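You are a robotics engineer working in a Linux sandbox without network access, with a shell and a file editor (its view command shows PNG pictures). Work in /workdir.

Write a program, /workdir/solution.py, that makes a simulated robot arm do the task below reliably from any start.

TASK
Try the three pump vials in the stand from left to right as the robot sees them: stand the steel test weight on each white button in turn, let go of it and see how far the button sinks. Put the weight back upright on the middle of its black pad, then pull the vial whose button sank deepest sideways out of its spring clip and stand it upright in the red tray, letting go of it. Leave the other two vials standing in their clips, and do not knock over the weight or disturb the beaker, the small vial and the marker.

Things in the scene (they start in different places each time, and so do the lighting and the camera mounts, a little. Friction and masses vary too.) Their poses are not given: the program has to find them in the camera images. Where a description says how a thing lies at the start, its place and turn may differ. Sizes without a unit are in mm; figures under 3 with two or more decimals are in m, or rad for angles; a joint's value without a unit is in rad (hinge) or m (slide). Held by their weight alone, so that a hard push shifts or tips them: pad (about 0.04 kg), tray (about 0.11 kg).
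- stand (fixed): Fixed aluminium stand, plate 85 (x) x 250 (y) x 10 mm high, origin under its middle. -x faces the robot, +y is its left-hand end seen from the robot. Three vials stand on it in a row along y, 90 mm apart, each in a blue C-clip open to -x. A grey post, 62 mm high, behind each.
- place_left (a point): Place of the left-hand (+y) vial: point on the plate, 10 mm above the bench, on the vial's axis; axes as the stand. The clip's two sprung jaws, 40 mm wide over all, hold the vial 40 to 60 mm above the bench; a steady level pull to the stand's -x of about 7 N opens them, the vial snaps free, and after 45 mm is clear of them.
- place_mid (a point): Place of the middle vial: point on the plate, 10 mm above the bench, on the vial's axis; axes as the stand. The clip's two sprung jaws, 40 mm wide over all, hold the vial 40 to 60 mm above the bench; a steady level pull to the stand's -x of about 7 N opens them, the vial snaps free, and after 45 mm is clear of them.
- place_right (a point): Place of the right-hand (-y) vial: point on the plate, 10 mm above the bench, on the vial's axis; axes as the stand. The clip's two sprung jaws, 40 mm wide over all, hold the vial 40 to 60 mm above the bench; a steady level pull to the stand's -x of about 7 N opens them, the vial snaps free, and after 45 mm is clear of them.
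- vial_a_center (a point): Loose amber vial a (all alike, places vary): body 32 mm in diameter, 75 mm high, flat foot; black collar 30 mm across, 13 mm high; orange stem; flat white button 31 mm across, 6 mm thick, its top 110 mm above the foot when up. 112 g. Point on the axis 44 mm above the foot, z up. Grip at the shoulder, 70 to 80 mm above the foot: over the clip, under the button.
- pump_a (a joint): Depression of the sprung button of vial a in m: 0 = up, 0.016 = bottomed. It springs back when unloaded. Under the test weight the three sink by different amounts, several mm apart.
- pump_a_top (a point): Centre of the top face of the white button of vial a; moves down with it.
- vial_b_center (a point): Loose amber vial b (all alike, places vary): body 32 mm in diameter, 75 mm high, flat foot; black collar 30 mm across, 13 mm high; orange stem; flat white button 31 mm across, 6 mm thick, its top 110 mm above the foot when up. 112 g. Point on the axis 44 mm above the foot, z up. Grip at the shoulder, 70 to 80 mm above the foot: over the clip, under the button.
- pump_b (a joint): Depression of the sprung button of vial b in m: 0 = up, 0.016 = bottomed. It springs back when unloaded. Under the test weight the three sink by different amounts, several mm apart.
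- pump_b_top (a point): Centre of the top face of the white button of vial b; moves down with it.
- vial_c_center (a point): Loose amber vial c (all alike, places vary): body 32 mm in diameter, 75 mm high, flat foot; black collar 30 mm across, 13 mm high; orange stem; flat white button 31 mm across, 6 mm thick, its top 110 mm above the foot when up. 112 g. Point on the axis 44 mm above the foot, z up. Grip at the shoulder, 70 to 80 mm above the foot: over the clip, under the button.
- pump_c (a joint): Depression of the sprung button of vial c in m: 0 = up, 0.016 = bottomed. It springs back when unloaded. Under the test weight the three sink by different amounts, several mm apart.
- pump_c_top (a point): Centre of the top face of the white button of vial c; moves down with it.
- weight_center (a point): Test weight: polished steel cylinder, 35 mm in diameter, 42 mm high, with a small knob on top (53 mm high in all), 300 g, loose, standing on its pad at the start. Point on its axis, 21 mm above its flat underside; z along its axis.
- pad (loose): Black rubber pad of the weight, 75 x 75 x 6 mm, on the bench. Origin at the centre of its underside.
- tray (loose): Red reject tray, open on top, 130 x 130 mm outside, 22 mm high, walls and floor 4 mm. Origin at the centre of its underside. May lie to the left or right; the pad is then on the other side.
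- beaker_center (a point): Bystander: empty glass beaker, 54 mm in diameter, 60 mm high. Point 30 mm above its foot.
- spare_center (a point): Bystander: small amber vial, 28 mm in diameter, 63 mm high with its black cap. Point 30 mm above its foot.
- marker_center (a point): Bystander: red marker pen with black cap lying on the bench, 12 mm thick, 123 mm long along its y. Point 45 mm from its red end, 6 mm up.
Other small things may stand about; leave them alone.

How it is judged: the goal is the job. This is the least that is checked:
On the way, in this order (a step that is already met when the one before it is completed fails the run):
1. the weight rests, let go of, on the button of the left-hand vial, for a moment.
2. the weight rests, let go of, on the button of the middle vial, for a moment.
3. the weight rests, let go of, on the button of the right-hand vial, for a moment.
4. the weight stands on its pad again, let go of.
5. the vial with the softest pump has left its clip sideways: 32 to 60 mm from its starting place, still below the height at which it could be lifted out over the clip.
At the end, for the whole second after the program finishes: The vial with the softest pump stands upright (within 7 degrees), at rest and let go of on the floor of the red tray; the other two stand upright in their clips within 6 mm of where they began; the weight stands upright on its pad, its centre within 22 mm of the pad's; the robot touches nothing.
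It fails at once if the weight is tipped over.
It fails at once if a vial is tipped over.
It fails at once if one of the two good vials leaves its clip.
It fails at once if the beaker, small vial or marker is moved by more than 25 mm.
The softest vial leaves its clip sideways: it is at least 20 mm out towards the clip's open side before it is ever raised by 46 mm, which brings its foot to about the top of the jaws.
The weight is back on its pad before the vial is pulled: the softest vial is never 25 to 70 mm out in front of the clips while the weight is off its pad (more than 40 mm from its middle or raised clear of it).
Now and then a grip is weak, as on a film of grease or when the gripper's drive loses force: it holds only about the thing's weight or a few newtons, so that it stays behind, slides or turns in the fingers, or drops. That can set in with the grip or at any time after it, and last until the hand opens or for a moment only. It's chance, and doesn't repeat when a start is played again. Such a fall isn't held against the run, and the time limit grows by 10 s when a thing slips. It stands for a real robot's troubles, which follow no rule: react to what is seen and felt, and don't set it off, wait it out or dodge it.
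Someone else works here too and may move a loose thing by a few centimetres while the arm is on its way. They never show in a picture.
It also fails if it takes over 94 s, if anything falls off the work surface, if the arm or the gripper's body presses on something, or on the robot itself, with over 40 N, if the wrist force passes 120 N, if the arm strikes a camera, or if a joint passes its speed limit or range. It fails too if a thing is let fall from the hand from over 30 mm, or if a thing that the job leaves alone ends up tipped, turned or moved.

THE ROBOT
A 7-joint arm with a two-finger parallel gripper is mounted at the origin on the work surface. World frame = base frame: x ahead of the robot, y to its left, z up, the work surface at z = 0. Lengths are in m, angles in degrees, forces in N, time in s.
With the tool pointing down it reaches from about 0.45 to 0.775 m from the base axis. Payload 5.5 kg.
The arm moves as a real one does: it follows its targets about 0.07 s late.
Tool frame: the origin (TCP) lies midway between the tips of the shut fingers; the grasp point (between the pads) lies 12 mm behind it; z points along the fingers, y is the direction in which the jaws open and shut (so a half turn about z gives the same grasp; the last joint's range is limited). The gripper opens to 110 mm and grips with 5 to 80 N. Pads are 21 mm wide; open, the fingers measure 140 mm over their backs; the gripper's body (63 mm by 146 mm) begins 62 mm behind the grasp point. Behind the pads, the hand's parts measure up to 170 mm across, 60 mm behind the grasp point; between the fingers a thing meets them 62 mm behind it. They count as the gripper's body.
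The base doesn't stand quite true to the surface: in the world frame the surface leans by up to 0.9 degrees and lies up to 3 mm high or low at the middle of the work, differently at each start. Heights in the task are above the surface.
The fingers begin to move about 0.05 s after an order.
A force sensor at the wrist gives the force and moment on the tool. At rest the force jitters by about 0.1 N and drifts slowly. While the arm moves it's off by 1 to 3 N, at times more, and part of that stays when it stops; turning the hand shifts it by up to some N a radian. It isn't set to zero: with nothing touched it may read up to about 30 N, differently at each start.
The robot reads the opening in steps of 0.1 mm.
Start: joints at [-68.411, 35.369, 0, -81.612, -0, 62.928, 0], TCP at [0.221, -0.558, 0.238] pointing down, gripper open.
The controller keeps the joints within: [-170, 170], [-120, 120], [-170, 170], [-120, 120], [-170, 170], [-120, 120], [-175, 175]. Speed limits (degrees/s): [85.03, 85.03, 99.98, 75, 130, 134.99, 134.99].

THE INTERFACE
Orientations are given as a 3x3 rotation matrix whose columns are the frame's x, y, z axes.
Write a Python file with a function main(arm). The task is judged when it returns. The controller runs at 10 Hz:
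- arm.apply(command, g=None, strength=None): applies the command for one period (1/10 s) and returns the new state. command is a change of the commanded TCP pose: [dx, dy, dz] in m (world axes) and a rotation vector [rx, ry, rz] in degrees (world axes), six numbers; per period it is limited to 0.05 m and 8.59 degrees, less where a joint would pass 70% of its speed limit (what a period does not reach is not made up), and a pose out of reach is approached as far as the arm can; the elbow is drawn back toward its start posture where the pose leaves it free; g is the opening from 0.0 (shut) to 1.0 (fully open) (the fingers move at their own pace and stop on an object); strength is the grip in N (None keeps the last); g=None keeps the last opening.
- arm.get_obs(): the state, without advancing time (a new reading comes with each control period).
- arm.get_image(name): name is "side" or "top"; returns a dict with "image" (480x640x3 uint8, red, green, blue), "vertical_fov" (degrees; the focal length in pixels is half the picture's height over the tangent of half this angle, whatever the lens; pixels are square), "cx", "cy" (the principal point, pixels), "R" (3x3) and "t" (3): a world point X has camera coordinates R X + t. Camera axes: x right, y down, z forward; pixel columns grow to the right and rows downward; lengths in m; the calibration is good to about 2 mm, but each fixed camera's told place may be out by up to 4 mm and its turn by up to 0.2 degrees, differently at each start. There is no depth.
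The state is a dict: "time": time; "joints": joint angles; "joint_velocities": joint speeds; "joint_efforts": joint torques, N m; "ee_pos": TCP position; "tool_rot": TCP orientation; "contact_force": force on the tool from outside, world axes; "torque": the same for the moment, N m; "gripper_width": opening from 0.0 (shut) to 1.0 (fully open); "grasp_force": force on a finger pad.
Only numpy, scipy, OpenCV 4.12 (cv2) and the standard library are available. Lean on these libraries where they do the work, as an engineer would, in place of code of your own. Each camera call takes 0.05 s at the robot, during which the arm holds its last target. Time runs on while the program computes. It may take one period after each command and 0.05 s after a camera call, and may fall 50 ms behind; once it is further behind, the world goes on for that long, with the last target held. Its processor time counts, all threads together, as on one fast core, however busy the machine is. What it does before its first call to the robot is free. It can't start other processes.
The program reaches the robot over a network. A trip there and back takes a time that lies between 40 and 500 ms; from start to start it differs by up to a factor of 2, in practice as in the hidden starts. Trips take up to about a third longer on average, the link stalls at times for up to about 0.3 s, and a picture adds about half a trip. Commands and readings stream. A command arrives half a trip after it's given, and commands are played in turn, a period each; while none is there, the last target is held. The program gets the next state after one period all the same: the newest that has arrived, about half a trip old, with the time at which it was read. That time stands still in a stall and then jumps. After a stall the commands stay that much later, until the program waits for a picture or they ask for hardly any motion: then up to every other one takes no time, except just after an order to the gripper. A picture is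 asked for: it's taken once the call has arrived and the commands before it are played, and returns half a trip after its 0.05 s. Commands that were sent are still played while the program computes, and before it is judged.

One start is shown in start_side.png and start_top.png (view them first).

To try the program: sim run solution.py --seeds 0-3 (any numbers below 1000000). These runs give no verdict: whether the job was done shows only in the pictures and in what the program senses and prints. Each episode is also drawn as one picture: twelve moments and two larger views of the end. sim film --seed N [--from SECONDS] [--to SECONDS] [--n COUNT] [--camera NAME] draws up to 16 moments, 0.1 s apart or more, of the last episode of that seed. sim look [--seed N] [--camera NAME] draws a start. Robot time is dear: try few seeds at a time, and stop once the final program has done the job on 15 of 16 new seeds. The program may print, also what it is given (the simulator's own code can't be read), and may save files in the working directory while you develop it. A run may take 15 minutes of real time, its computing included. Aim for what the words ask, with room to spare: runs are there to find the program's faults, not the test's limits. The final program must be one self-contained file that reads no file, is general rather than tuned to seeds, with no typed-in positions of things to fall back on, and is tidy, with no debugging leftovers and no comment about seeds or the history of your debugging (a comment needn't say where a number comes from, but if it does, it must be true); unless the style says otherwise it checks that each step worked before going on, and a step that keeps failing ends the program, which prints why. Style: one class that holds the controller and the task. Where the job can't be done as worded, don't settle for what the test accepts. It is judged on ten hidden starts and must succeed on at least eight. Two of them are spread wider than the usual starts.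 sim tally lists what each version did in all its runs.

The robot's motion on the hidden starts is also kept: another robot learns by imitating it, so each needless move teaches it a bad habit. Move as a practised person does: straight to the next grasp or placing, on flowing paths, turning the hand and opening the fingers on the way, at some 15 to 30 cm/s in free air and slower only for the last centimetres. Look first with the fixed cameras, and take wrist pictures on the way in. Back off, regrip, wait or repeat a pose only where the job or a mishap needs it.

View /workdir/start_side.png

View /workdir/start_top.png

```bash
cd /workdir; ls -la; sim --help; sim run --help; sim look --help; sim film --help; nproc; python3 -V
```

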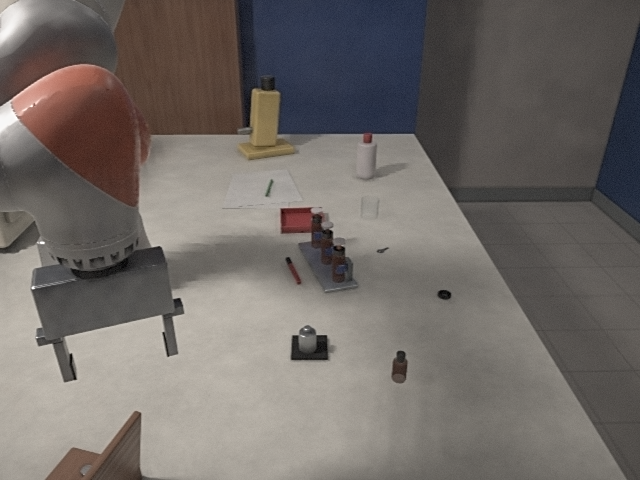

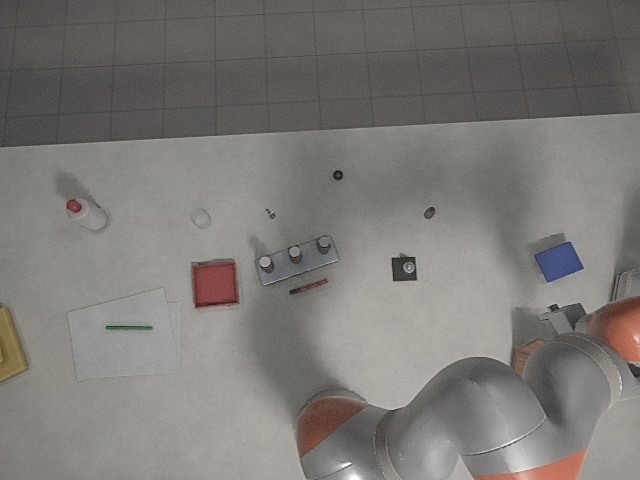

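```text
total 804
drwxr-xr-x  3 agent agent   4096 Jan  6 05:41 .
drwxr-xr-x 23 root  root    4096 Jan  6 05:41 ..
drwxr-xr-x  2 agent agent   4096 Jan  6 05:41 pics
-rw-r--r--  1 agent agent 396548 Jan  1  1970 start_side.png
-rw-r--r--  1 agent agent 409936 Jan  1  1970 start_top.png
usage: sim [-h] {run,look,film,tally} ...

positional arguments:
  {run,look,film,tally}

options:
  -h, --help            show this help message and exit
usage: sim run [-h] [--seeds SEEDS] [--film] program

positional arguments:
  program

options:
  -h, --help     show this help message and exit
  --seeds SEEDS
  --film
usage: sim look [-h] [--seed SEED] [--camera CAMERA]

options:
  -h, --help       show this help message and exit
  --seed SEED
  --camera CAMERA
usage: sim film [-h] [--seed SEED] [--from START] [--to STOP] [--n N]
                [--camera CAMERA]

options:
  -h, --help       show this help message and exit
  --seed SEED
  --from START
  --to STOP
  --n N
  --camera CAMERA
4
Python 3.13.15
```

```bash
cd /workdir; mkdir -p dev; cat > dev/cap.py <<'E'
import numpy as np, pickle, os, time
def main(arm):
    o=arm.get_obs(); print(o)
    d={'obs':o}
    for n in ('side','top'):
        d[n]=[arm.get_image(n) for _ in range(2)]
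        print({k:v for k,v in d[n][0].items() if k!='image'}, arm.get_obs()['time'])
    k=len([f for f in os.listdir('/workdir/dev') if f.startswith('cap_')])
    pickle.dump(d,open('/workdir/dev/cap_%d_%d.pkl'%(k,os.getpid()),'wb'))
E
sim run dev/cap.py --seeds 0-1; ls dev pics; sim look --seed 2; sim tally
```

```text
seed 0: ran (2.09 s)
  peaks (forces smoothed over 0.04 s; joint_speed as a share of its limit): {'wrist_N': 0.03, 'joint_speed': 0.0}
  printed:
    {'time': 0.0, 'joints': array([-6.84114467e+01,  3.53685366e+01,  5.49279522e-04, -8.16119718e+01,
            4.72912884e-06,  6.29271932e+01,  5.41490687e-04]), 'joint_velocities': array([-0.19726592, -0.10360721, -0.16921083, -0.02952102,  0.09423757,
            0.30867637,  0.0341846 ]), 'joint_efforts': array([-1.69935927e-01, -6.00749491e+01, -5.80193420e-01,  2.48563063e+01,
           -6.44871587e-01, -2.23405063e-02,  1.58080721e-02]), 'ee_pos': array([ 0.22077974, -0.55793696,  0.23751265]), 'tool_rot': array([[-3.67936752e-01,  9.29850627e-01,  5.97956251e-04],
           [ 9.29849424e-01,  3.67937238e-01, -1.49583147e-03],
           [-1.61091020e-03,  5.63790352e-06, -9.99998702e-01]]), 'contact_force': array([ 2.91845154,  5.51646069, -9.23415136]), 'torque': array([ 0.19398674, -0.18940981, -0.05343582]), 'grasp_force': 0.0, 'gripper_width': 0.9998552036199095}
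    {'vertical_fov': 48.582105035517856, 'cx': 322.88392001752993, 'cy': 244.47022069413595, 'R': array([[ 0.99831272, -0.05737969,  0.00890394],
           [-0.01827468, -0.45602198, -0.88978087],
           [ 0.05511574,  0.88811684, -0.45630114]]), 't': array([-0.51987269,  0.10399246,  1.24966101])} 0.3667
    {'vertical_fov': 54.09144199181963, 'cx': 321.140258820111, 'cy': 247.39130539134715, 'R': array([[-0.02047256, -0.99973592, -0.01043904],
           [-0.97518718,  0.02226976, -0.22025899],
           [ 0.2204333 ,  0.00567075, -0.97538557]]), 't': array([0.02388946, 0.52531895, 1.32856794])} 0.7167
seed 1: ran (2.29 s)
  peaks (forces smoothed over 0.04 s; joint_speed as a share of its limit): {'wrist_N': 0.03, 'joint_speed': 0.0}
  printed:
    {'time': 0.0, 'joints': array([-6.84111005e+01,  3.53688559e+01,  6.36287929e-05, -8.16123220e+01,
            8.93168448e-05,  6.29281171e+01, -1.43575651e-04]), 'joint_velocities': array([-0.1710819 , -0.01268162,  0.21399974,  0.16393613,  0.12664342,
            0.18177249,  0.08263362]), 'joint_efforts': array([ 7.18950473e-01, -6.01925472e+01, -1.43993428e-01,  2.48125520e+01,
           -5.83444402e-01, -2.40931113e-03,  1.53986553e-02]), 'ee_pos': array([ 0.22077606, -0.5579297 ,  0.23750712]), 'tool_rot': array([[-3.67946460e-01,  9.29846794e-01,  5.84382370e-04],
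           [ 9.29845630e-01,  3.67946924e-01, -1.47129379e-03],
           [-1.58309951e-03,  2.02804950e-06, -9.99998747e-01]]), 'contact_force': array([ 0.79585314, -5.32517035, -2.38293607]), 'torque': array([-0.0638555 , -0.01391806, -0.00428623]), 'grasp_force': 0.0, 'gripper_width': 0.9998552036199095}
    {'vertical_fov': 48.582105035517856, 'cx': 322.88392001752993, 'cy': 244.47022069413595, 'R': array([[ 0.99665144, -0.07314782, -0.03654192],
           [-0.06690619, -0.47263518, -0.87871471],
           [ 0.04700507,  0.87821716, -0.47594658]]), 't': array([-0.5115587,  0.1303017,  1.2476458])} 0.4
    {'vertical_fov': 54.09144199181963, 'cx': 321.140258820111, 'cy': 247.39130539134715, 'R': array([[-3.63145318e-02, -9.99314388e-01, -7.21175695e-03],
           [-9.76003155e-01,  3.70160268e-02, -2.14587175e-01],
           [ 2.14707002e-01, -7.53935256e-04, -9.76678215e-01]]), 't': array([0.04584088, 0.52399441, 1.35420318])} 0.9167
2 run
dev:
cap.py
cap_0_878.pkl
cap_1_877.pkl

pics:
picture: /workdir/pics/look_1.png
version 1, dev/cap.py: 2 runs, on seeds 0-1; peak wrist force 0 N, highest fall 0 mm, largest shift of a thing to be left alone 0 mm
The program as it stands hasn't run.
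```

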